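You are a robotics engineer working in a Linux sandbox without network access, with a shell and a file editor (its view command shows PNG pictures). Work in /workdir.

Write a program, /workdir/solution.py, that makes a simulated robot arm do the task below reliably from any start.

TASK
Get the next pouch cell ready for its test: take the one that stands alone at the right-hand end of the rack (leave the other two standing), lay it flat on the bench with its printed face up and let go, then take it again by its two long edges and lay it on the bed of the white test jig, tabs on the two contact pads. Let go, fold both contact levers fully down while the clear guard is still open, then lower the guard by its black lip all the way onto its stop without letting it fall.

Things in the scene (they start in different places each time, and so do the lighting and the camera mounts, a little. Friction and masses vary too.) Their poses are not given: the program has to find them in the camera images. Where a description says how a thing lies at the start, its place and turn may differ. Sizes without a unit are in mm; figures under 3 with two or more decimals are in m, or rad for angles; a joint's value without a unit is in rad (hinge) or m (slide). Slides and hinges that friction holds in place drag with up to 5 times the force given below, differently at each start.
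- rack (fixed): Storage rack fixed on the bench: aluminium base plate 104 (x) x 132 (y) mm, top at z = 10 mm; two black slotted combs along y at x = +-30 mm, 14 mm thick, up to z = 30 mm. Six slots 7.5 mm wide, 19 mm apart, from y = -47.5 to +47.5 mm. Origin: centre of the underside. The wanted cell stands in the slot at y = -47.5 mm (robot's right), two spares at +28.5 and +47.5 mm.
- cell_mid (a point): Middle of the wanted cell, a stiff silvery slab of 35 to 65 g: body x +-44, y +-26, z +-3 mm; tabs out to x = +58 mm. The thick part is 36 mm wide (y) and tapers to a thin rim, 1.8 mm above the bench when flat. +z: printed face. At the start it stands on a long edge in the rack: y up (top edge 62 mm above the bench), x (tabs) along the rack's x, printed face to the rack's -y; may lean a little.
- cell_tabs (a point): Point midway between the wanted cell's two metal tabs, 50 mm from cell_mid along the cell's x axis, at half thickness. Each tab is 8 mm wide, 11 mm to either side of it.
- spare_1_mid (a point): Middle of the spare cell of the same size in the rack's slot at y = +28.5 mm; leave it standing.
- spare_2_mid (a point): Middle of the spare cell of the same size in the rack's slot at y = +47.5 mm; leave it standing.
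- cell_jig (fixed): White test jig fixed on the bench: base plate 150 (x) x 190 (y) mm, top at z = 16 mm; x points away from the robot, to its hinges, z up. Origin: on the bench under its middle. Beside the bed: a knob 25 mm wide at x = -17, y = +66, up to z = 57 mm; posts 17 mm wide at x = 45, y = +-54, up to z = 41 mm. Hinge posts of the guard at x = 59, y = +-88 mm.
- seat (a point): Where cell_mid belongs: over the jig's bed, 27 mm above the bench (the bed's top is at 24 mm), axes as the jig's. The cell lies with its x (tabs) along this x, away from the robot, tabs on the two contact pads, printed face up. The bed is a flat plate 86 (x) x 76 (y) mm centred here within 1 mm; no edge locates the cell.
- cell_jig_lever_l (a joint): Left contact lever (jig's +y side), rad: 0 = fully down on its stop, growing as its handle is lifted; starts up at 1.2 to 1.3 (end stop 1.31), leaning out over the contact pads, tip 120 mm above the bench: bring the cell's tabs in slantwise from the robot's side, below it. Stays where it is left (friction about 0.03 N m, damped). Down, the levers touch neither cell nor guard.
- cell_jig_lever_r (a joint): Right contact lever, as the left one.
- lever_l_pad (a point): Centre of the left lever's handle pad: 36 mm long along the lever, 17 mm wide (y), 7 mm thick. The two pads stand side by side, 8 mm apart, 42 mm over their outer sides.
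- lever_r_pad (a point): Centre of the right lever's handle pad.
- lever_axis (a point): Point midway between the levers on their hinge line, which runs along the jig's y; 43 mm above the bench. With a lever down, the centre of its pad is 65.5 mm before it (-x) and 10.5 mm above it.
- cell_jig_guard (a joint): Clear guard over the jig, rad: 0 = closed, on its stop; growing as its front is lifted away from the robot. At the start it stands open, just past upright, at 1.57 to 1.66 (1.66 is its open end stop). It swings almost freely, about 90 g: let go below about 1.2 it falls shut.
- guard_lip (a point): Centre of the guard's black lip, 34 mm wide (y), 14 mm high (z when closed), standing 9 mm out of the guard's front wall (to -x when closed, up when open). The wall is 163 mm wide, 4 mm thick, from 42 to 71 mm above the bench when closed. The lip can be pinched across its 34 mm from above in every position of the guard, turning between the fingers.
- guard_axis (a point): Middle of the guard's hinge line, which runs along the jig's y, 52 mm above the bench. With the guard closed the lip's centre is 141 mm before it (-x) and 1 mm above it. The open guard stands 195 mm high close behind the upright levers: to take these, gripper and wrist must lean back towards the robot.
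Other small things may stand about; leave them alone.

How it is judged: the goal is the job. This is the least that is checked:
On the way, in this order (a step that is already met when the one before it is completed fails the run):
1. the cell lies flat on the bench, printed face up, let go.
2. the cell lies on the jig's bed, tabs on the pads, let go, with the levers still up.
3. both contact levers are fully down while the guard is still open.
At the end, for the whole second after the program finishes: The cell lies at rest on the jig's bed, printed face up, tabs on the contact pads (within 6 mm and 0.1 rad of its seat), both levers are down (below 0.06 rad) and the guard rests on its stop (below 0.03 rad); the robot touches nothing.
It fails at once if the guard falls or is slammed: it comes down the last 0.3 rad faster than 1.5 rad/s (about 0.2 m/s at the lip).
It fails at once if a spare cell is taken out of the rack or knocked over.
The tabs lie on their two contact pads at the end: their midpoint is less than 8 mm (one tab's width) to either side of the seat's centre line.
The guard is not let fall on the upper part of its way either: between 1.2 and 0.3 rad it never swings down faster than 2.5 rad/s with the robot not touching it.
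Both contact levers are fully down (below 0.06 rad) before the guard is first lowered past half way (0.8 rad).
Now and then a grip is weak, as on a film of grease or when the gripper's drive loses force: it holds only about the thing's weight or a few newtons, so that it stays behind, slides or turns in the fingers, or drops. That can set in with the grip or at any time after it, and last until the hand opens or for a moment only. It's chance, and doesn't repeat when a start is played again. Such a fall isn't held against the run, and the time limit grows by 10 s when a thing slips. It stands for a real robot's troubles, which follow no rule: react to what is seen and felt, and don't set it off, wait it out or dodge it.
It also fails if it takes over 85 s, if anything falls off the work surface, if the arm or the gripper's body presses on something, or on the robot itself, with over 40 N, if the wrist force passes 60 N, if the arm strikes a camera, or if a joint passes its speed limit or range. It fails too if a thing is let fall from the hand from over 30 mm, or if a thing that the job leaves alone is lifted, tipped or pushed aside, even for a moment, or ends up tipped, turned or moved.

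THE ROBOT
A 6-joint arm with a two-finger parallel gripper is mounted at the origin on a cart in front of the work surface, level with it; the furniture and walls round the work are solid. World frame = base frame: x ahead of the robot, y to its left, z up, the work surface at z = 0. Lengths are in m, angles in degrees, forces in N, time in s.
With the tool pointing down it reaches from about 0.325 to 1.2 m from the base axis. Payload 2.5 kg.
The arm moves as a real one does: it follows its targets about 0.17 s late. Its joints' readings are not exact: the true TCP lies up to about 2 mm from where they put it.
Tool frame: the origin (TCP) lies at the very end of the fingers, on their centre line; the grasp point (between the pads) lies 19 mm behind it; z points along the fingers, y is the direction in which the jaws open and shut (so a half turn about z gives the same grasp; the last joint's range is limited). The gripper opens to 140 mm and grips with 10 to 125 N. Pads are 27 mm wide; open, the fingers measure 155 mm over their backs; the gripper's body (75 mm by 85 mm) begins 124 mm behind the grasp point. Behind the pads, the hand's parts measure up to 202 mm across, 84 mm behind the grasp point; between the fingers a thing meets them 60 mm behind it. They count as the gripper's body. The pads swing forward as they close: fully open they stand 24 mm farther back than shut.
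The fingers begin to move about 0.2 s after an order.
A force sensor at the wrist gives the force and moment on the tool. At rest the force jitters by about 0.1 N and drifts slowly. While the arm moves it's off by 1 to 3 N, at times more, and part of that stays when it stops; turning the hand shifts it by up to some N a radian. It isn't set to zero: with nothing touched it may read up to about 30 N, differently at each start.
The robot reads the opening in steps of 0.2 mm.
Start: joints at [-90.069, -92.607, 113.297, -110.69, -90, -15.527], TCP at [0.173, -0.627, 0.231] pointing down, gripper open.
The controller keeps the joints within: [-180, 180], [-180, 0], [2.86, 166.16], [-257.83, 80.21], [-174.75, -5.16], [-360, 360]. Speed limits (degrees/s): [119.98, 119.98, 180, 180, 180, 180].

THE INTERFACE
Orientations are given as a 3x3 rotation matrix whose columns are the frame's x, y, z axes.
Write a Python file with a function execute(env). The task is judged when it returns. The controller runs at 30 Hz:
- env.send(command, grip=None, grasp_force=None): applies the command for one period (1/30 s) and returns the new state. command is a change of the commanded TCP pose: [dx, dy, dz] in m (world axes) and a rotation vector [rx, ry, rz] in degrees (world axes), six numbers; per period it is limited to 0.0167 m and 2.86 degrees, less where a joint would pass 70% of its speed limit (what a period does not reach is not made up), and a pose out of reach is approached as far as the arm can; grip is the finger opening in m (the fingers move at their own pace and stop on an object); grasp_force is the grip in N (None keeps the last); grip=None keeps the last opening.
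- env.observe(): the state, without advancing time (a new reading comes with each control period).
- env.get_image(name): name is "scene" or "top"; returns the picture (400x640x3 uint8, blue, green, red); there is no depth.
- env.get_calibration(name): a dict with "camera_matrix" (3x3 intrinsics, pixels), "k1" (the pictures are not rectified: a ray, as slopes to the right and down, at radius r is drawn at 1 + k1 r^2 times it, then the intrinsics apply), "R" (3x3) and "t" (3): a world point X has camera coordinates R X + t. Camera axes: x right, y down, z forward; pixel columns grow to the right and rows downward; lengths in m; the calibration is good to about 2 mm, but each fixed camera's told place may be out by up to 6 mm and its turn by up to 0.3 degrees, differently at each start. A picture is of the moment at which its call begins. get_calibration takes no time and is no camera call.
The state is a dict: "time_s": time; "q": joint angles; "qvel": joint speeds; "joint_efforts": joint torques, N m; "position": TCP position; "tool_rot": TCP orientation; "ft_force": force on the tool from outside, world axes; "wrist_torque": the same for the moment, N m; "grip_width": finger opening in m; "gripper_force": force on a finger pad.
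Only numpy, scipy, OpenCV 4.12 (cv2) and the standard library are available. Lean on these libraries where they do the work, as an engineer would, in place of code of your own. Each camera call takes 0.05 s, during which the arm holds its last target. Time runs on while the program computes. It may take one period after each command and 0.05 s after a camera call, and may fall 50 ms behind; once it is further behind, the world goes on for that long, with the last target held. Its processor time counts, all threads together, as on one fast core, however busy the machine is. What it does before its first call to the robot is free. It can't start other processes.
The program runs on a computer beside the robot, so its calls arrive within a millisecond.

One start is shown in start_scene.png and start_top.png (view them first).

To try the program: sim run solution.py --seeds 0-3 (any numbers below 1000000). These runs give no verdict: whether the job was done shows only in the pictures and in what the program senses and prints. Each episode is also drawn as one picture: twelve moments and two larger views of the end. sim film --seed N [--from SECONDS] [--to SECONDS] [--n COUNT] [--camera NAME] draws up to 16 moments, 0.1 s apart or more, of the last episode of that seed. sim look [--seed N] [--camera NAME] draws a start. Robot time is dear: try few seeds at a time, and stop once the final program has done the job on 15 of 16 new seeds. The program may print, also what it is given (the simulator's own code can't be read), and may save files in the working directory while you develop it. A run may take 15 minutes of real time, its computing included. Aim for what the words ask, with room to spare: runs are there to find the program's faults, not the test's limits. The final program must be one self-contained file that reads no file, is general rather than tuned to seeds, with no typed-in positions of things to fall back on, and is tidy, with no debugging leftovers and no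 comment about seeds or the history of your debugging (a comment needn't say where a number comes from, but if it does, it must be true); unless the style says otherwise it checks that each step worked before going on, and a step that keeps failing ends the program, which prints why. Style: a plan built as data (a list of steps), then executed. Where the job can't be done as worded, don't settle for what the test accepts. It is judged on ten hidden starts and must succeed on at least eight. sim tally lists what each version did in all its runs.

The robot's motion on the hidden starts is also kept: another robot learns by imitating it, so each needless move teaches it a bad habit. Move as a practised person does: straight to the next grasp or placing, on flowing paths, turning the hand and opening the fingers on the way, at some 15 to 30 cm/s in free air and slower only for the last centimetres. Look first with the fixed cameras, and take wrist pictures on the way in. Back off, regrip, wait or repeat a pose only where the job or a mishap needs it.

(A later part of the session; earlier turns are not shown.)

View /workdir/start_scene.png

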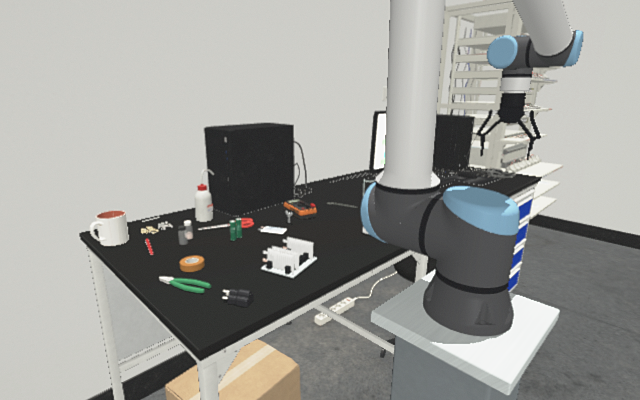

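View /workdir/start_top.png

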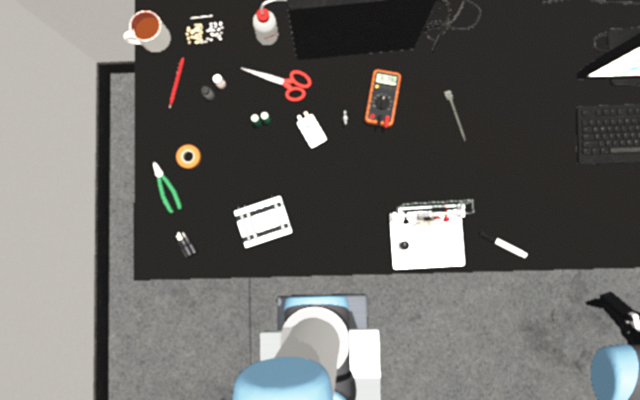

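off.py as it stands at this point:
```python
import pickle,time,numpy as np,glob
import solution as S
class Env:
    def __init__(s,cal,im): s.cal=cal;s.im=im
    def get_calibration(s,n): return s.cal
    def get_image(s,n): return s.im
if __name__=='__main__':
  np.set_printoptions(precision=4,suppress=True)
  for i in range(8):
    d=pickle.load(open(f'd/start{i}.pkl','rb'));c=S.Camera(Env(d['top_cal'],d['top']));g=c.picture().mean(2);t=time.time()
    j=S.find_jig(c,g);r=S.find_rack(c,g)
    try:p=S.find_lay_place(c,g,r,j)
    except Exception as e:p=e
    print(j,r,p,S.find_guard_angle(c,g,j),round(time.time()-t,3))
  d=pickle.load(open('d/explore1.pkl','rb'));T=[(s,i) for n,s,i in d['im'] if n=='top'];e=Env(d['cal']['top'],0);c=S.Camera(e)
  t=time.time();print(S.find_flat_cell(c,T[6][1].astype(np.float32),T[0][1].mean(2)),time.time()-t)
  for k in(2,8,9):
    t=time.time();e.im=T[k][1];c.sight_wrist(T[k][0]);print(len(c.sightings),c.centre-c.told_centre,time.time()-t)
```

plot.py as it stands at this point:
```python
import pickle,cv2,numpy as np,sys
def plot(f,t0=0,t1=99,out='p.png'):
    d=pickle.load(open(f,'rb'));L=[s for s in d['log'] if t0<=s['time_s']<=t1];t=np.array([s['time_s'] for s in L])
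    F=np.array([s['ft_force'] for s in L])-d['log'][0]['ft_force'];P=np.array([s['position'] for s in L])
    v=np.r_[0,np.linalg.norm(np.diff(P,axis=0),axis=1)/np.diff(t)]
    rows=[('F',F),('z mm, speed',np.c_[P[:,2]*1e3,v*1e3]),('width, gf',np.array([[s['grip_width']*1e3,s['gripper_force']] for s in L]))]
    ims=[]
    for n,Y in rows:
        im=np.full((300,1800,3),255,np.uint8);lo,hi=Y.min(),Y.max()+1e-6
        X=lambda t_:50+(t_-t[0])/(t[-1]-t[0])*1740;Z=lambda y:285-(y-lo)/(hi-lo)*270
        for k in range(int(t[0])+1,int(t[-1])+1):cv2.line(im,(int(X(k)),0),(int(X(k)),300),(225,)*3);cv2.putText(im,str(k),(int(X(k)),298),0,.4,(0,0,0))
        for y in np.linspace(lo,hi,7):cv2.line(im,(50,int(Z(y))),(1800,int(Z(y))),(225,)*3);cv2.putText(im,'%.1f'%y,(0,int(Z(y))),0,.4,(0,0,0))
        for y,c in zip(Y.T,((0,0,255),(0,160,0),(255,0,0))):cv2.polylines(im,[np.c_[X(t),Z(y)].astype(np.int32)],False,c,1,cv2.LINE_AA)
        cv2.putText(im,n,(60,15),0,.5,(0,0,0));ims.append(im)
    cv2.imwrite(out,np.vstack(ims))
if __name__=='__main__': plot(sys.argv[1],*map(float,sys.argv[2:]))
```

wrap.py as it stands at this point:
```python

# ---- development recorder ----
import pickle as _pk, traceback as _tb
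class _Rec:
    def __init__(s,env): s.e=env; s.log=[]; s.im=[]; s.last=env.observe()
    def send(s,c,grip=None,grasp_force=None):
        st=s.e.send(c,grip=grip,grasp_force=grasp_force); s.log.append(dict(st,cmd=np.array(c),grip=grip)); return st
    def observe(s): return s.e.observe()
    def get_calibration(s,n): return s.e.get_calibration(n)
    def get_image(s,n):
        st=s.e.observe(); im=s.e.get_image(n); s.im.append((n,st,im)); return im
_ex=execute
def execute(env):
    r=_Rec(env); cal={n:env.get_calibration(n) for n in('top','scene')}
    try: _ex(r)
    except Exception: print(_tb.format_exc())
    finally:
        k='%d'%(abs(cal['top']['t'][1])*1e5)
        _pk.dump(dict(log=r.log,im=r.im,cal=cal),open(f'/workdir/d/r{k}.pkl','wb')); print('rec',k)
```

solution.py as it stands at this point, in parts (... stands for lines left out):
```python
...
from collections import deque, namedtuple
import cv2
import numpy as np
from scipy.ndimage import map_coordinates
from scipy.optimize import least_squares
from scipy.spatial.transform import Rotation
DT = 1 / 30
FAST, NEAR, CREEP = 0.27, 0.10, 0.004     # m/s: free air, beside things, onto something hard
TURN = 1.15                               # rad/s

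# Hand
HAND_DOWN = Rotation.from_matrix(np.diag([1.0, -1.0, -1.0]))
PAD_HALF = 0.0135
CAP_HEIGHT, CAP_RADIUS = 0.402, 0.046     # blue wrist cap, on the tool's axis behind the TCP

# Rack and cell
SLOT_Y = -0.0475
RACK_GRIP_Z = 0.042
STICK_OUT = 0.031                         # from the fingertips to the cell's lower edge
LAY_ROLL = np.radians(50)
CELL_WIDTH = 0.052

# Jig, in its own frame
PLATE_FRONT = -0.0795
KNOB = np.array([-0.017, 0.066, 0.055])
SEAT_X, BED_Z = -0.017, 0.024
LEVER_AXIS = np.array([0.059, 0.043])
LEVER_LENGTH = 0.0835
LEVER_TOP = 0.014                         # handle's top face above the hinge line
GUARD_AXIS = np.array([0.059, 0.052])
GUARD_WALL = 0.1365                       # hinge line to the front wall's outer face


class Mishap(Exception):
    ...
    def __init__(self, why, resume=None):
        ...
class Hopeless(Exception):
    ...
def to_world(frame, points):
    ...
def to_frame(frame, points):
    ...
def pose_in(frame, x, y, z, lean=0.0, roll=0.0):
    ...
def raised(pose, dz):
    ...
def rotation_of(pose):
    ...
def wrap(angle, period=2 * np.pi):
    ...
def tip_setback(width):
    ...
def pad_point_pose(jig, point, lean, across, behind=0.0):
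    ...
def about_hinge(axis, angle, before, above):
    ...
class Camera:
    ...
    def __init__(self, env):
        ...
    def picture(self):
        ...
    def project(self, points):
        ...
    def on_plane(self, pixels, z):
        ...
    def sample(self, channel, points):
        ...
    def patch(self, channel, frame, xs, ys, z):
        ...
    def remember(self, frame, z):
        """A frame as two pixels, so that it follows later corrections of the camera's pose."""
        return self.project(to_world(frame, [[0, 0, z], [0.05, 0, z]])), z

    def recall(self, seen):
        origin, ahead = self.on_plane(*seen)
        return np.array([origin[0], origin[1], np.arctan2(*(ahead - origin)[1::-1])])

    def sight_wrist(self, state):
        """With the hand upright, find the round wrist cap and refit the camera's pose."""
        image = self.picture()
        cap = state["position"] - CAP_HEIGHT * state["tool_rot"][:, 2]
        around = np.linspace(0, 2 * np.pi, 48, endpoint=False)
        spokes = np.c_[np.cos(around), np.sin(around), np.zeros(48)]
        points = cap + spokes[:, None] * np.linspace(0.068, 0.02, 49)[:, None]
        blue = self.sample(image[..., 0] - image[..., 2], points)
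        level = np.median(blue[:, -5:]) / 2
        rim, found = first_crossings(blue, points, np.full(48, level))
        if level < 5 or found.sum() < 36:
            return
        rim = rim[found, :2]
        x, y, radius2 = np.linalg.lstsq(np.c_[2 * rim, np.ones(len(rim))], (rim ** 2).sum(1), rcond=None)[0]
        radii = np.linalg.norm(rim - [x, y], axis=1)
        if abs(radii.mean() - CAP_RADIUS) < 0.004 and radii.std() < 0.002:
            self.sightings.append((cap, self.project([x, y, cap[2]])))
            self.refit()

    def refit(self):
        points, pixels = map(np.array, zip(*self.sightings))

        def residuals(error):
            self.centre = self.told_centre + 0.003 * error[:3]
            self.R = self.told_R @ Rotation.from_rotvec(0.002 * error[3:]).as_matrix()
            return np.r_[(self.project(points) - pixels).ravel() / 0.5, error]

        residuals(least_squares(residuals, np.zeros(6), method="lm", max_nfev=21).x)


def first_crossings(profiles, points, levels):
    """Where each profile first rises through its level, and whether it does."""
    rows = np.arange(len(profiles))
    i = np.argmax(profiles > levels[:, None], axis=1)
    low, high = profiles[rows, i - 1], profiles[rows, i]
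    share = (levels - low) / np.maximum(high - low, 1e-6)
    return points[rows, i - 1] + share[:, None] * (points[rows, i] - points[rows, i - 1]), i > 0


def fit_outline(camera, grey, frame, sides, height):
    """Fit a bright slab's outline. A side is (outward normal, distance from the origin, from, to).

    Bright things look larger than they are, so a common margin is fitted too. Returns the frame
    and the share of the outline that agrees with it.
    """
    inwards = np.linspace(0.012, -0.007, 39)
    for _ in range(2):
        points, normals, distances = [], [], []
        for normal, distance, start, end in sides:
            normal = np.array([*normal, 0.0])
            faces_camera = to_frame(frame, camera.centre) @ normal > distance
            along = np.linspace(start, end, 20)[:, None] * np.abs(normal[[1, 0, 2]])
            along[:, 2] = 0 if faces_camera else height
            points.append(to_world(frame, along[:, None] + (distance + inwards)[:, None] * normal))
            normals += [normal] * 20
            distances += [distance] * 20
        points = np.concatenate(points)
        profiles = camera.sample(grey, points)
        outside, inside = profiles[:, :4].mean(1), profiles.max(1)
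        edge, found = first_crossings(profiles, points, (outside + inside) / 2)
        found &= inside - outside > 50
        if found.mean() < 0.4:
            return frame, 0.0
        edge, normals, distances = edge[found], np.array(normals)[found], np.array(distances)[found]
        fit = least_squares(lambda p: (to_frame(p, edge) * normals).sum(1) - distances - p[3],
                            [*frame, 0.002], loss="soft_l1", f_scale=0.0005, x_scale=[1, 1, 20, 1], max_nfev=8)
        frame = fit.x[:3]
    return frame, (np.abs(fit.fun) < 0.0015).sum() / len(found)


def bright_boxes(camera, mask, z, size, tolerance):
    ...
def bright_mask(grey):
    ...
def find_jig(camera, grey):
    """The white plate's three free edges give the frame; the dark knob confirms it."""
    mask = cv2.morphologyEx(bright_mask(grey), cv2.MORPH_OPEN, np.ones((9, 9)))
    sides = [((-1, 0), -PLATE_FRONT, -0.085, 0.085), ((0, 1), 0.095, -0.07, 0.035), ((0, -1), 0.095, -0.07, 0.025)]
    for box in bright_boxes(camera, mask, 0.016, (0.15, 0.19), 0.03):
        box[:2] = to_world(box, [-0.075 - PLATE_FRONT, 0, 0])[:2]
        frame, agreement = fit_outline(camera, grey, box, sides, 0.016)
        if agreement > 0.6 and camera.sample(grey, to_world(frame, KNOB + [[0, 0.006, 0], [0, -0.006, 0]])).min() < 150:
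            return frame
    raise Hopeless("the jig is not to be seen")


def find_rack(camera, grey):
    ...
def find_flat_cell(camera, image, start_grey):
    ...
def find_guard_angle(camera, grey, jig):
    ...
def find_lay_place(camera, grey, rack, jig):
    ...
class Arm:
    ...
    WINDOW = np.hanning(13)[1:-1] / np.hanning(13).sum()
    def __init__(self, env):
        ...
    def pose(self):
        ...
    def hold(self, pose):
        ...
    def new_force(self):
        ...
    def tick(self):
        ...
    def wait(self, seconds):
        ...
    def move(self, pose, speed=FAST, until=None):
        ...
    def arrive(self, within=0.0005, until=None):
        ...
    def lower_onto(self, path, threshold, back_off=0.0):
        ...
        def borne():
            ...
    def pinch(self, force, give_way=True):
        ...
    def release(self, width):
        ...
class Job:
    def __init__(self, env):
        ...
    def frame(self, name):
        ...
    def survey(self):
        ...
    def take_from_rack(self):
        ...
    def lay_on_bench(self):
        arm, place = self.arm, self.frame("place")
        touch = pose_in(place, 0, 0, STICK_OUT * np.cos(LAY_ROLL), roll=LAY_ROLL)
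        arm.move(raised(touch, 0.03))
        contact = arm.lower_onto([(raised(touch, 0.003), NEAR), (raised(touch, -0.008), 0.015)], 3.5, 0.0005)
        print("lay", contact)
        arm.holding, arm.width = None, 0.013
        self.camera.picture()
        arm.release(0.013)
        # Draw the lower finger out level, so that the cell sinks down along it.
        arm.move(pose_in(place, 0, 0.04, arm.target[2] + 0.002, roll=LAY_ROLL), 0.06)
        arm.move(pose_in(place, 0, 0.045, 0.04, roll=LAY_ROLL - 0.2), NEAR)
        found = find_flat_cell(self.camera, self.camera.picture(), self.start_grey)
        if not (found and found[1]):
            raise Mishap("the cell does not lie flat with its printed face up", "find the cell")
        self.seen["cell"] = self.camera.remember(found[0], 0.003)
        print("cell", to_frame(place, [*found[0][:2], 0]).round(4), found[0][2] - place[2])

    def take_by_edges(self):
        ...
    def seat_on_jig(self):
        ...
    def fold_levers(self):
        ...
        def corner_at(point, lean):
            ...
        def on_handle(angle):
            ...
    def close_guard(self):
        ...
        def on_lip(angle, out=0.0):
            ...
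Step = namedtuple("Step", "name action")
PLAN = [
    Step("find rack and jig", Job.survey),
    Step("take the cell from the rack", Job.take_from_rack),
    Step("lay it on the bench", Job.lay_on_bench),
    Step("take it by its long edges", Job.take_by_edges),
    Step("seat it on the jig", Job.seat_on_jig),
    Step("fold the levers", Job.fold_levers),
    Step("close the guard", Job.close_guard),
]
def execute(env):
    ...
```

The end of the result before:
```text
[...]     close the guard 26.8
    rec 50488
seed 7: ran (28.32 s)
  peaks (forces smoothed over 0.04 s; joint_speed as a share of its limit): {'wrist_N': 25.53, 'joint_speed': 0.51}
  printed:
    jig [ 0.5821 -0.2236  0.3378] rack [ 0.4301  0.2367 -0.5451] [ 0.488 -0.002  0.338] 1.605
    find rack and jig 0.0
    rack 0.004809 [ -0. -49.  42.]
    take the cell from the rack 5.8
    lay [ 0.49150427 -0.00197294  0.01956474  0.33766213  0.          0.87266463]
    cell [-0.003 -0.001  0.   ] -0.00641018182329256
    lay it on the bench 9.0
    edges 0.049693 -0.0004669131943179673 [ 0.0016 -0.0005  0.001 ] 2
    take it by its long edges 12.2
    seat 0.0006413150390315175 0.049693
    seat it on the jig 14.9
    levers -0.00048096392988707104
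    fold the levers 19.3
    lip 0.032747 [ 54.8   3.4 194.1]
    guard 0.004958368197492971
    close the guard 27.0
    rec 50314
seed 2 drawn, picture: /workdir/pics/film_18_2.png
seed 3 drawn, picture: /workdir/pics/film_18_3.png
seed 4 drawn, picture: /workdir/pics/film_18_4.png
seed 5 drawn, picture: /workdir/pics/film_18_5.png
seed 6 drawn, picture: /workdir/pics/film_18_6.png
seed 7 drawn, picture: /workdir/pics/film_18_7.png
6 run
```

```bash
cd /workdir; cat > ends.py <<'E'
import cv2,numpy as np,sys
ims=[]
for f in sys.argv[1:]:
    im=cv2.imread(f)[675:,:600];m=cv2.morphologyEx((im.min(2)>140).astype(np.uint8),cv2.MORPH_CLOSE,np.ones((5,5)));m[:110]=0;m[300:]=0;m[:,290:]=m[:,290:];m[:,:280]=0
    n,l,st,ce=cv2.connectedComponentsWithStats(m);k=1+st[1:,4].argmax();x,y=ce[k].astype(int)
    c=cv2.resize(im[y-45:y+45,x-50:x+50],None,fx=4.6,fy=4.6,interpolation=cv2.INTER_CUBIC);cv2.putText(c,f.split('_')[-1][:-4],(5,20),0,.7,(0,255,0),2);ims.append(c)
ims+=[ims[0]*0]*(-len(ims)%4)
cv2.imwrite('e.png',np.vstack([np.hstack(ims[i:i+4]) for i in range(0,len(ims),4)]))
E
python3 ends.py pics/film_12_1.png pics/film_18_*.png
cat > an.py <<'E'
import pickle,glob,numpy as np,cv2
import solution as S
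from off import Env
from scipy.optimize import least_squares
np.set_printoptions(precision=1,suppress=True,linewidth=200)
caps=[]
for k in (49252,51163,50648,53199,51750,50488,50314):
    d=pickle.load(open(f'd/r{k}.pkl','rb'));c=S.Camera(Env(d['cal']['top'],0));print(k);row=[]
    for n,s,im in d['im'][1:-1]:
        im=im.astype(np.float32);R=s['tool_rot']
        if R[2,2]<-.99:
            cap=s['position']-S.CAP_HEIGHT*R[:,2];an=np.linspace(0,2*np.pi,48,endpoint=False);sp=np.c_[np.cos(an),np.sin(an),np.zeros(48)]
            P=cap+sp[:,None]*np.linspace(.068,.02,49)[:,None];b=c.sample(im[...,0]-im[...,2],P);lv=np.median(b[:,-5:])/2
            rim,f=S.first_crossings(b,P,np.full(48,lv));rim=(rim[f,:2]-cap[:2])*1e3
            o=least_squares(lambda x:np.linalg.norm(rim-x[:2],axis=1)-x[2],[0,0,45],loss='soft_l1',f_scale=.3)
            print('  cap',cap*1e3,o.x,o.fun.std().round(2),round(lv,1),f.sum())
            u=c.project(cap).astype(int);row.append(cv2.resize(im[u[1]-40:u[1]+40,u[0]-40:u[0]+40],None,fx=3,fy=3,interpolation=cv2.INTER_CUBIC))
        elif s['grip_width']<.008:
            xs=np.linspace(-.03,.03,121);C=s['position']-.008*R[:,2]-.009*R[:,1]*np.sign(-R[2,1])
            v=c.sample(im.mean(2),C+xs[:,None]*R[:,0]);w=np.clip(150-v,0,60);print('  notch x',round((w*xs).sum()/w.sum()*1e3,1))
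    caps.append(np.vstack(row))
cv2.imwrite('a.png',np.hstack(caps).clip(0,255).astype(np.uint8))
E
python3 an.py; python3 plot.py d/r50648.pkl
```

View /workdir/e.png

View /workdir/a.png

View /workdir/p.png

```text
49252
  cap [490.8 175.3 504.5] [-5.7  6.3 46.8] 1.01 26.5 48
  notch x nan
  cap [497.7  22.  437.2] [-5.3  7.4 46.7] 0.53 23.3 48
  cap [ 523.3 -206.1  425. ] [-4.5  9.  46.6] 0.76 17.6 48
51163
  cap [447.1 197.9 504.5] [ 2.3  3.4 47.9] 2.96 18.5 46
  notch x 5.9
  cap [454.9 -16.6 437.2] [ 2.9  4.3 47.8] 0.46 15.4 48
  cap [ 456.6 -313.7  425. ] [ 3.9  3.  47.9] 0.79 10.1 48
50648
  cap [439.2 197.  504.5] [-1.8 -2.2 48.3] 3.36 21.2 46
  notch x 0.6
  cap [481.5  -7.3 437.2] [-1.  -1.8 48. ] 0.6 15.6 48
  cap [ 554.1 -278.1  424.9] [ 1.  -1.8 47.5] 0.88 18.5 48
53199
  cap [449.5 175.2 504.5] [-6.2  1.9 47.4] 0.99 20.7 46
  notch x -0.5
  cap [487.2 -14.  437.2] [-6.4  4.  47.4] 0.44 15.2 48
  cap [ 543.8 -281.7  424.9] [-6.9  5.6 47. ] 0.75 14.7 48
51750
  cap [495.5 192.1 504.5] [-2.7  0.7 46.9] 5.49 18.8 47
  notch x -0.2
  cap [471.4  35.2 437.2] [-2.4  1.6 47.5] 0.64 13.5 48
  cap [ 469.1 -188.2  424.9] [-2.2  3.2 47.3] 0.89 9.5 48
50488
  cap [392.7 234.1 504.3] [-3.  -0.9 48.8] 1.36 21.9 46
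  notch x 1.3
  cap [429.   17.4 437.2] [-1.5 -0.  48.6] 0.59 17.5 48
  cap [ 474.8 -279.6  424.9] [ 0.3 -0.2 48.4] 2.57 16.8 48
50314
  cap [405.1 192.1 502.2] [-3.3  0.2 47.8] 1.14 20.1 48
  notch x 2.9
  cap [484.9  12.  437.2] [-1.5  1.8 47.7] 0.47 15.5 48
  cap [ 568.1 -230.5  424.9] [ 0.5  2.5 47.2] 0.73 16.9 48
/workdir/an.py:20: RuntimeWarning: invalid value encountered in scalar divide
  v=c.sample(im.mean(2),C+xs[:,None]*R[:,0]);w=np.clip(150-v,0,60);print('  notch x',round((w*xs).sum()/w.sum()*1e3,1))
```

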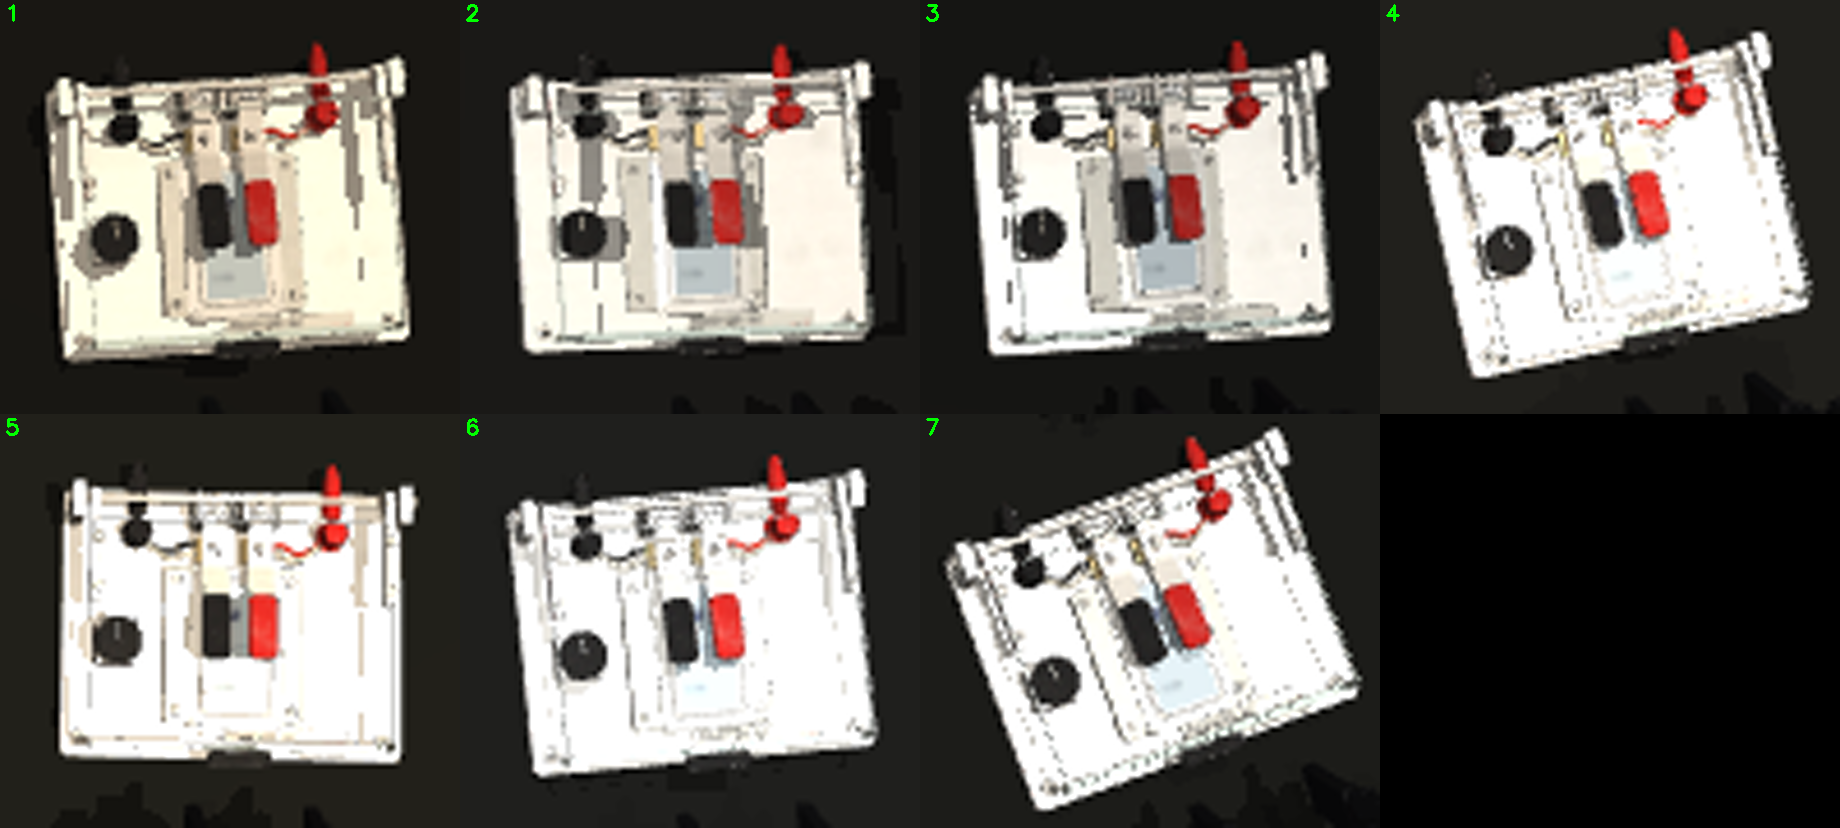

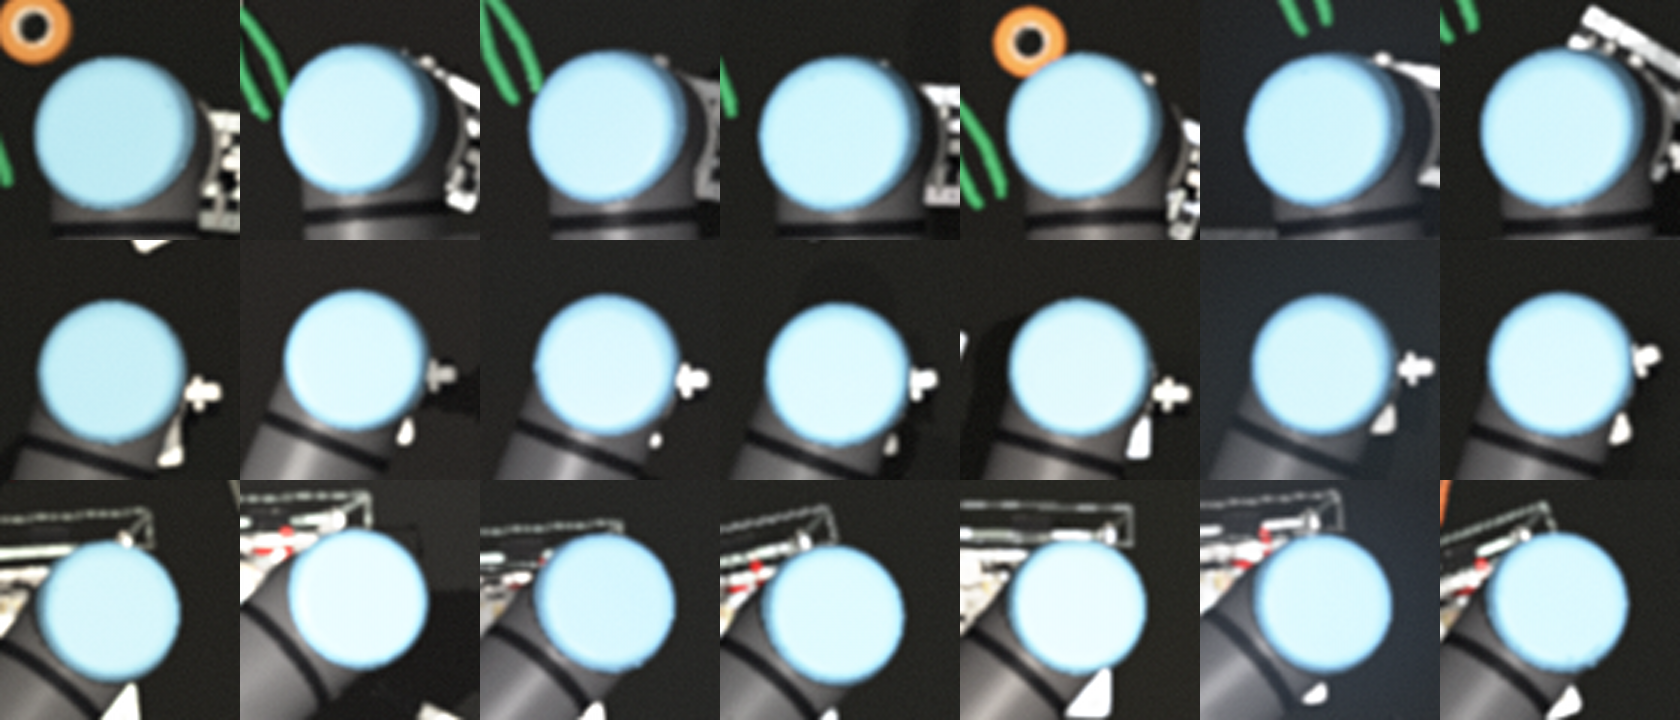

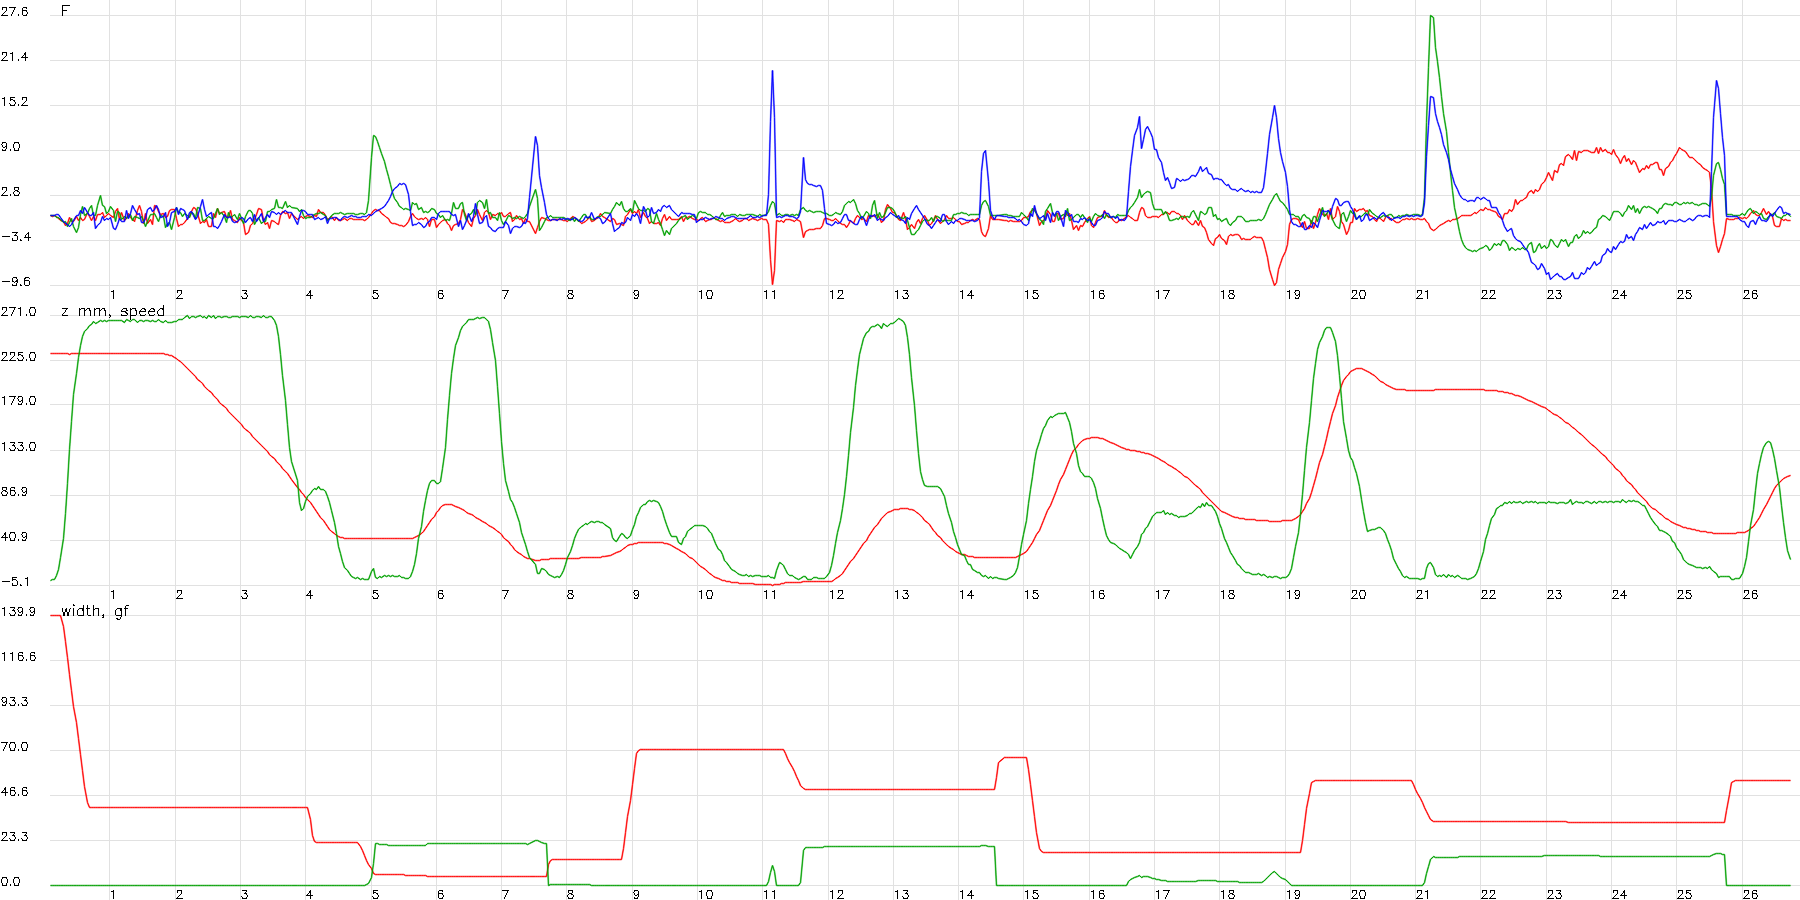

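```bash
cd /workdir; python3 - <<'E'
s=open('solution.py').read()
a=s.index("    def sight_wrist(");b=s.index("def first_crossings")
s=s[:a]+'''    def sight_wrist(self, state):
        """With the hand upright, find the round blue cap on top of the wrist."""
        image = self.picture()
        swing = np.radians(state["q"][0])
        cap = (state["position"] - CAP_HEIGHT * state["tool_rot"][:, 2]
               - CAP_SHIFT * np.array([np.cos(swing), np.sin(swing), 0]))
        around = np.linspace(0, 2 * np.pi, 48, endpoint=False)
        spokes = np.c_[np.cos(around), np.sin(around), np.zeros(48)]
        points = cap + spokes[:, None] * np.linspace(0.068, 0.02, 49)[:, None]
        blue = self.sample(image[..., 0] - image[..., 2], points)
        rim, found = first_crossings(blue, points, np.full(48, max(np.median(blue.max(1)) * 0.4, 10)))
        if found.sum() < 36:
            return
        fit = least_squares(lambda c: np.linalg.norm(rim[found, :2] - c[:2], axis=1) - c[2],
                            [*rim[found, :2].mean(0), CAP_RADIUS], loss="soft_l1", f_scale=0.0005, max_nfev=8)
        if abs(fit.x[2] - CAP_RADIUS) < 0.004 and np.median(np.abs(fit.fun)) < 0.0015:
            self.refit(cap, [*fit.x[:2], cap[2]], 0.7)

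    def sight_fingertip(self, pose):
        """With the hand tilted at the bench, find the dark upper fingertip against the held cell."""
        tip = to_world(pose[[0, 1, 3]], [0, -FINGERTIP_REACH, pose[2] + 0.01])
        sides = [((-1, 0), PAD_HALF, 0.005, 0.012), ((1, 0), PAD_HALF, 0.005, 0.012), ((0, -1), 0.0, -0.006, 0.006)]
        dark, frame = 255 - self.picture().mean(2), np.r_[self.on_plane(self.project(tip), tip[2])[0, :2], pose[3]]
        frame, agreement = fit_outline(self, dark, frame, sides, tip[2], tip[2])
        if agreement > 0.8 and np.linalg.norm(frame[:2] - tip[:2]) < 0.008:
            self.refit(tip, [*frame[:2], tip[2]], 0.3)

    def refit(self, point, seen_at, pixel_error):
        """Add a sighting and find the likeliest camera pose, within what the told pose may be out by."""
        self.sightings.append((point, self.project(seen_at), [pixel_error]))
        points, pixels, errors = map(np.array, zip(*self.sightings))

        def residuals(offset):
            self.centre = self.told_centre + 0.003 * offset[:3]
            self.R = self.told_R @ Rotation.from_rotvec(0.002 * offset[3:]).as_matrix()
            return np.r_[((self.project(points) - pixels) / errors).ravel(), offset]

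        residuals(least_squares(residuals, np.zeros(6), method="lm", max_nfev=21).x)


'''+s[b:]
s=s.replace("np.r_[self.on_plane(self.project(tip), tip[2])[0, :2], pose[3]]","np.r_[tip[:2], pose[3]]")
s=s.replace("def fit_outline(camera, grey, frame, sides, height):","def fit_outline(camera, grey, frame, sides, height, near_height=0.0):").replace("0 if faces_camera else height","near_height if faces_camera else height")
s=s.replace("CAP_HEIGHT, CAP_RADIUS = 0.402, 0.046 ","CAP_SHIFT=0.003\nFINGERTIP_REACH=0.005\nNEARH=0.0\nCAP_HEIGHT, CAP_RADIUS = 0.402, 0.047 ")
s=s.replace("box, sides, 0.016)","box, sides, 0.016, NEARH)")
s=s.replace("""        arm.holding, arm.width = None, 0.013
        self.camera.picture()
""","""        self.camera.sight_fingertip(arm.pose())
""")
open('solution.py','w').write(s)
E
cat > an.py <<'E'
import pickle,glob,numpy as np,cv2,sys
import solution as S
from off import Env
np.set_printoptions(precision=1,suppress=True,linewidth=200)
K=(49252,51163,50648,53199,51750,50488,50314)
D=[pickle.load(open(f'd/r{k}.pkl','rb')) for k in K]
def run(d,verbose=False):
    e=Env(d['cal']['top'],0);c=S.Camera(e);g=d['im'][0][2].astype(np.float32).mean(2)
    j0=S.find_jig(c,g);J=c.remember(j0,.016);Rk=c.remember(S.find_rack(c,g),.01);L=d['log'];out=[]
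    xs=np.linspace(-.02,.02,81);k=np.clip(140-c.patch(g,j0,xs-.017,xs+.066,.055),0,40);kn=[(k.sum(1)@xs)/k.sum(),(k.sum(0)@xs)/k.sum()]
    def held(lo,hi,kk):
        i=[i for i,s in enumerate(L) if lo<s['grip_width']<hi and s['gripper_force']>10]
        i0=i[0];f0=L[i0-8]['ft_force'];w=[s for s in L[i0:] if abs(s['position'][2]-L[i0]['position'][2])<.001 and s['time_s']<L[i0]['time_s']+1.5][-1]
        y=w['tool_rot'][:,1];return w['position']+y*((w['ft_force']-f0)@y)/kk
    for n,s,im in d['im'][1:-1]:
        e.im=im;n0=len(c.sightings);R0,C0=c.R,c.centre
        if s['tool_rot'][2,2]<-.99:c.sight_wrist(s)
        elif s['grip_width']<.008:
            a=S.Arm.__new__(S.Arm);a.state=s;c.sight_fingertip(a.pose())
        else: continue
        if len(c.sightings)>n0:
            t=S.Camera(e);p,px,_=c.sightings[-1];out.append((t.on_plane(px,p[2])[0]-p)[:2]*1e3)
        else: out.append(np.array([np.nan]*2))
        if len(out)==1: ry=S.to_frame(c.recall(Rk),held(.002,.008,6000))[1]*1e3+47.5
        if len(out)==3: j3=c.recall(J)
    lip=held(.028,.037,8000)
    return np.r_[np.concatenate(out),ry,S.to_frame(j3,lip)[1]*1e3,S.to_frame(c.recall(J),lip)[1]*1e3,np.array(kn)*1e3]
if __name__=='__main__':
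  for kv in sys.argv[1:]: k,v=kv.split('=');setattr(S,k,float(v))
  A=np.array([run(d) for d in D]);print('cap rack, notch, cap mid, cap jig, rack y, lip y(3), lip y(4), knob');print(A);print(np.nanmean(A,0));print(np.nanstd(A,0))
  print('notch-mid',np.nanmean(A[:,2:4]-A[:,4:6],0),np.nanstd(A[:,2:4]-A[:,4:6],0))
E
python3 an.py
```

```text
cap rack, notch, cap mid, cap jig, rack y, lip y(3), lip y(4), knob
[[-2.6  6.4 -3.3  6.9 -2.4  6.6 -2.1  7.  -0.2 -1.4 -1.2 -1.4  2. ]
 [ 5.2  3.9  6.3 -0.9  5.7  3.3  5.8  0.7  2.3 -1.9 -1.8 -0.1  0.8]
 [ 1.1 -1.9  1.  -5.9  1.8 -2.8  3.3 -3.9  0.9 -0.4 -0.2 -0.6  2.9]
 [-3.1  2.3 -4.9  1.5 -3.6  2.9 -4.6  3.4  0.7 -1.6 -1.2  0.6  2.4]
 [ 0.3  0.9 -0.2  0.6  0.5  0.8  0.   1.1  0.9 -0.2 -0.1 -0.2  1.3]
 [ 0.  -0.   1.6 -2.2  1.2 -0.9  2.7 -2.2  1.4  0.5  0.3  0.1  2.3]
 [-0.3  0.5  2.5  0.5  1.4  0.8  2.9  0.6  0.5 -0.1 -0.2 -0.3  2.9]]
[ 0.1  1.7  0.4  0.1  0.7  1.5  1.1  0.9  0.9 -0.7 -0.6 -0.3  2.1]
[2.5 2.5 3.4 3.6 2.8 2.8 3.3 3.3 0.7 0.8 0.7 0.6 0.7]
notch-mid [-0.2 -1.5] [0.8 1.5]
```

```bash
cd /workdir; python3 an.py FINGERTIP_REACH=0.0062 NEARH=0.008 | tail -10
python3 - <<'E'
# bed and lever position in the jig frame, from unsaturated film views and final pictures
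import pickle,numpy as np,cv2,solution as S
from off import Env
S.NEARH=.008
for k in (49252,51163,50648,53199,51750,50488,50314):
    d=pickle.load(open(f'd/r{k}.pkl','rb'));c=S.Camera(Env(d['cal']['top'],0));j=S.find_jig(c,d['im'][0][2].astype(np.float32).mean(2))
    im=d['im'][-1][2].astype(np.float32);xs=np.linspace(-.04,.03,141);ys=np.linspace(-.03,.03,121)
    r=np.clip(c.patch(im[...,2]-im[...,1],j,xs,ys,.055)-40,0,60);b=np.clip(140-c.patch(im[...,2],j,xs,ys,.055),0,40)
    print([np.round([m.sum(1)@xs/m.sum()*1e3,m.sum(0)@ys/m.sum()*1e3,m.sum()/m.max()/4],1) for m in(r,b)])
E
```

```text
[[-2.6  6.4 -3.1  9.3 -2.4  6.6 -2.1  7.  -0.2  0.3  0.1 -1.5  1.7]
 [ 5.2  3.9  5.7  1.1  5.7  3.3  5.8  0.7  2.3 -0.7 -0.9 -0.7  0.3]
 [ 1.1 -1.9  nan  nan  1.8 -2.8  3.3 -3.9  0.9  2.   1.2 -0.8  2.3]
 [-3.1  2.3 -5.4  4.1 -3.6  2.9 -4.6  3.4  0.7  0.1  0.1  0.2  1.8]
 [ 0.3  0.9 -0.   0.5  0.5  0.8  0.   1.1  0.9 -0.5 -0.4 -0.2  1.1]
 [ 0.  -0.   1.2 -0.5  1.2 -0.9  2.7 -2.3  1.4  1.5  1.  -0.4  1.8]
 [-0.3  0.5  3.4  1.   1.4  0.8  2.9  0.6  0.5 -0.5 -0.6 -0.8  2.4]]
[ 0.1  1.7  0.3  2.6  0.7  1.5  1.1  0.9  0.9  0.3  0.1 -0.6  1.6]
[2.5 2.5 3.7 3.3 2.8 2.8 3.3 3.3 0.7 1.  0.7 0.5 0.7]
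notch-mid [-0.2  0.3] [1.1 1.5]
[array([ -8.6, -10.7, 410. ]), array([ -8.8,  12.5, 367.1])]
[array([ -8.5, -13.1, 394.4]), array([ -7.9,  10.8, 288.5])]
[array([ -8.5, -10.5, 417.4]), array([ -8.5,  13.8, 336. ])]
[array([ -7.7, -11. , 428.2]), array([ -7.8,  13.7, 347.8])]
[array([ -8.2, -10.7, 387.7]), array([ -7.9,  12.7, 342. ])]
[array([ -8.3, -11.2, 404.8]), array([ -8. ,  13.2, 259.3])]
[array([ -8.1, -10.6, 441.4]), array([ -8. ,  13.9, 363.8])]
```

```bash
cd /workdir; python3 - <<'E'
s=open('solution.py').read()
a=s.index("        tip = to_world(pose[[0, 1, 3]]");b=s.index("    def refit(")
s=s[:a]+'''        grey, hand, z = self.picture().mean(2), pose[[0, 1, 3]], pose[2] + 0.01

        def dark_from(start, end):
            points = np.linspace([*start, z], [*end, z], 60)[None]
            profile = self.sample(grey, to_world(hand, points))
            edge, found = first_crossings(-profile, points, -(profile.max(1) + profile.min(1)) / 2)
            return edge[0] if found[0] and np.ptp(profile) > 80 else np.full(3, np.nan)

        end = dark_from((0, -0.018), (0, 0.01))[1]
        if np.isnan(end):
            return
        near, far = (dark_from((x, end + 0.007), (0, end + 0.007))[0] for x in (-0.028, 0.028))
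        glare = PAD_HALF - (far - near) / 2
        if -0.001 < glare < 0.005:
            self.refit(to_world(hand, [0, -FINGERTIP_REACH, z]), to_world(hand, [(near + far) / 2, end - glare, z]), 0.3)

'''+s[b:]
open('solution.py','w').write(s)
E
for h in 0.008 0.016; do python3 an.py FINGERTIP_REACH=0.005 NEARH=$h | tail -10; done
```

```text
[[-2.6  6.4 -3.3  7.9 -2.4  6.6 -2.1  7.  -0.2 -0.9 -0.8 -1.5  1.7]
 [ 5.2  3.9  5.8 -0.1  5.7  3.3  5.8  0.7  2.3 -1.8 -1.8 -0.7  0.3]
 [ 1.1 -1.9  1.1 -5.4  1.8 -2.8  3.3 -3.9  0.9 -0.4 -0.3 -0.8  2.3]
 [-3.1  2.3 -5.   2.3 -3.6  2.9 -4.6  3.4  0.7 -1.5 -1.2  0.2  1.8]
 [ 0.3  0.9 -0.  -0.1  0.5  0.8  0.   1.1  0.9 -1.  -0.8 -0.2  1.1]
 [ 0.  -0.   1.6 -2.2  1.2 -0.9  2.7 -2.2  1.4  0.  -0.1 -0.4  1.8]
 [-0.3  0.5  3.4  0.2  1.4  0.8  2.9  0.6  0.5 -1.1 -1.1 -0.8  2.4]]
[ 0.1  1.7  0.5  0.4  0.7  1.5  1.1  0.9  0.9 -0.9 -0.9 -0.6  1.6]
[2.5 2.5 3.4 3.8 2.8 2.8 3.3 3.3 0.7 0.6 0.5 0.5 0.7]
notch-mid [-0.1 -1.2] [1.  1.4]
[[-2.6  6.4 -3.3  7.9 -2.4  6.6 -2.1  7.  -0.2 -1.1 -1.1 -1.5  1.5]
 [ 5.2  3.9  5.8 -0.1  5.7  3.3  5.8  0.7  2.3 -2.7 -2.7 -1.5 -0.6]
 [ 1.1 -1.9  1.1 -5.4  1.8 -2.8  3.3 -3.9  0.9 -0.7 -0.6 -0.6  1.9]
 [-3.1  2.3 -5.   2.3 -3.6  2.9 -4.6  3.4  0.7 -2.  -1.8 -0.3  1.3]
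 [ 0.3  0.9 -0.  -0.1  0.5  0.8  0.   1.1  0.9 -1.2 -1.  -0.3  0.9]
 [ 0.  -0.   1.6 -2.2  1.2 -0.9  2.7 -2.2  1.4 -0.4 -0.6 -0.8  1.4]
 [-0.3  0.5  3.4  0.2  1.4  0.8  2.9  0.6  0.5 -1.6 -1.6 -1.1  1.9]]
[ 0.1  1.7  0.5  0.4  0.7  1.5  1.1  0.9  0.9 -1.4 -1.3 -0.9  1.2]
[2.5 2.5 3.4 3.8 2.8 2.8 3.3 3.3 0.7 0.7 0.7 0.5 0.8]
notch-mid [-0.1 -1.2] [1.  1.4]
```

```bash
cd /workdir; python3 - <<'E'
s=open('solution.py').read()
s=s.replace("CAP_SHIFT=0.003\nFINGERTIP_REACH=0.005\nNEARH=0.0\n","").replace("sides, 0.016, NEARH)","sides, 0.016)")
s=s.replace("height, near_height=0.0):","height):").replace("near_height if faces_camera else height","height / 2 if faces_camera else height")
s=s.replace("\n# Rack and cell","""CAP_SHIFT = 0.003                         # the cap's outline lies this much towards the wrist link
FINGERTIP_REACH = 0.006                   # upper fingertip beyond the TCP, seen from above at LAY_ROLL

# Rack and cell""")
s=s.replace("PLATE_FRONT = -0.0795","PLATE_FRONT = -0.079").replace("SEAT_X, BED_Z = -0.017","SEAT_X, BED_Z = -0.0165").replace("LEVER_AXIS = np.array([0.059","LEVER_AXIS = np.array([0.058")
open('solution.py','w').write(s)
E
cat > inj0.py <<'E'

def execute(env):
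    job=Job(env);arm=job.arm
    k=int(abs(env.get_calibration('top')['t'][1])*1e5)
    ydrop={51163:.003,50648:.075,53199:.125,50488:.035}[k]
    for st in PLAN[:4]: st.action(job)
    t0=arm.tick;flag=[]
    def tick():
        y=to_frame(job.frame('jig'),arm.state['position'])[1]
        if y<ydrop+.045*(ydrop>.02) and not flag: flag.append(1);arm.width=.06
        if flag and arm.state['grip_width']>.054 and len(flag)==1: flag.append(1);print('drop at',to_frame(job.frame('jig'),arm.state['position']));raise Mishap('x')
        t0()
    arm.tick=tick
    try: job.seat_on_jig()
    except Mishap: pass
    arm.holding=None;arm.wait(.2);p=arm.target.copy();p[2]=.13;arm.move(p);arm.move(pose_in(job.frame('rack'),0,0,.14));arm.arrive();env.get_image('top');env.get_image('scene')
E
cat solution.py inj0.py wrap.py > dev.py; mkdir -p keep; cp d/r*.pkl keep/; sim run dev.py --seeds 2-4 | grep -E "seed|drop|peak|Err"; sim run dev.py --seeds 6 | grep -E "seed|drop|peak|Err"
python3 - <<'E'
import pickle,numpy as np,cv2,solution as S
from off import Env
R=[]
for k in (51163,50648,53199,50488):
    d=pickle.load(open(f'd/r{k}.pkl','rb'));pickle.dump(d,open(f'keep/drop{k}.pkl','wb'));c=S.Camera(Env(d['cal']['top'],0));j=S.find_jig(c,d['im'][0][2].astype(np.float32).mean(2))
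    xs=np.linspace(.09,-.13,440);ys=np.linspace(.14,-.08,440)
    f=lambda im:np.dstack([c.patch(im[...,i].astype(np.float32),j,xs,ys,.027) for i in range(3)])
    a=f(d['im'][-2][2]);b=f(d['im'][0][2]);c2=S.Camera(Env(d['cal']['scene'],0));u=c2.project([j[0],j[1],.03]).astype(int)
    R.append(np.vstack([a,128+(a-b)*8,cv2.resize(d['im'][-1][2][u[1]-40:u[1]+40,u[0]-40:u[0]+40],(440,440),interpolation=cv2.INTER_CUBIC)]))
cv2.imwrite('a.png',np.hstack(R).clip(0,255).astype(np.uint8))
E
```

View /workdir/a.png

```text
seed 2: ran (18.52 s)
  peaks (forces smoothed over 0.04 s; joint_speed as a share of its limit): {'wrist_N': 19.54, 'joint_speed': 0.51}
    drop at [-0.01771676  0.00035641  0.0297045 ]
seed 3: ran (17.68 s)
  peaks (forces smoothed over 0.04 s; joint_speed as a share of its limit): {'wrist_N': 18.67, 'joint_speed': 0.47}
    drop at [-0.04393794  0.05259164  0.07273622]
seed 4: ran (17.02 s)
  peaks (forces smoothed over 0.04 s; joint_speed as a share of its limit): {'wrist_N': 16.72, 'joint_speed': 0.46}
    drop at [-0.04308199  0.10545523  0.07092964]
seed 2 drawn, picture: /workdir/pics/film_21_2.png
seed 3 drawn, picture: /workdir/pics/film_21_3.png
seed 4 drawn, picture: /workdir/pics/film_21_4.png
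seed 6: ran (18.08 s)
  peaks (forces smoothed over 0.04 s; joint_speed as a share of its limit): {'wrist_N': 14.5, 'joint_speed': 0.54}
    drop at [-0.04240318  0.02274554  0.0707302 ]
seed 6 drawn, picture: /workdir/pics/film_22_6.png
```

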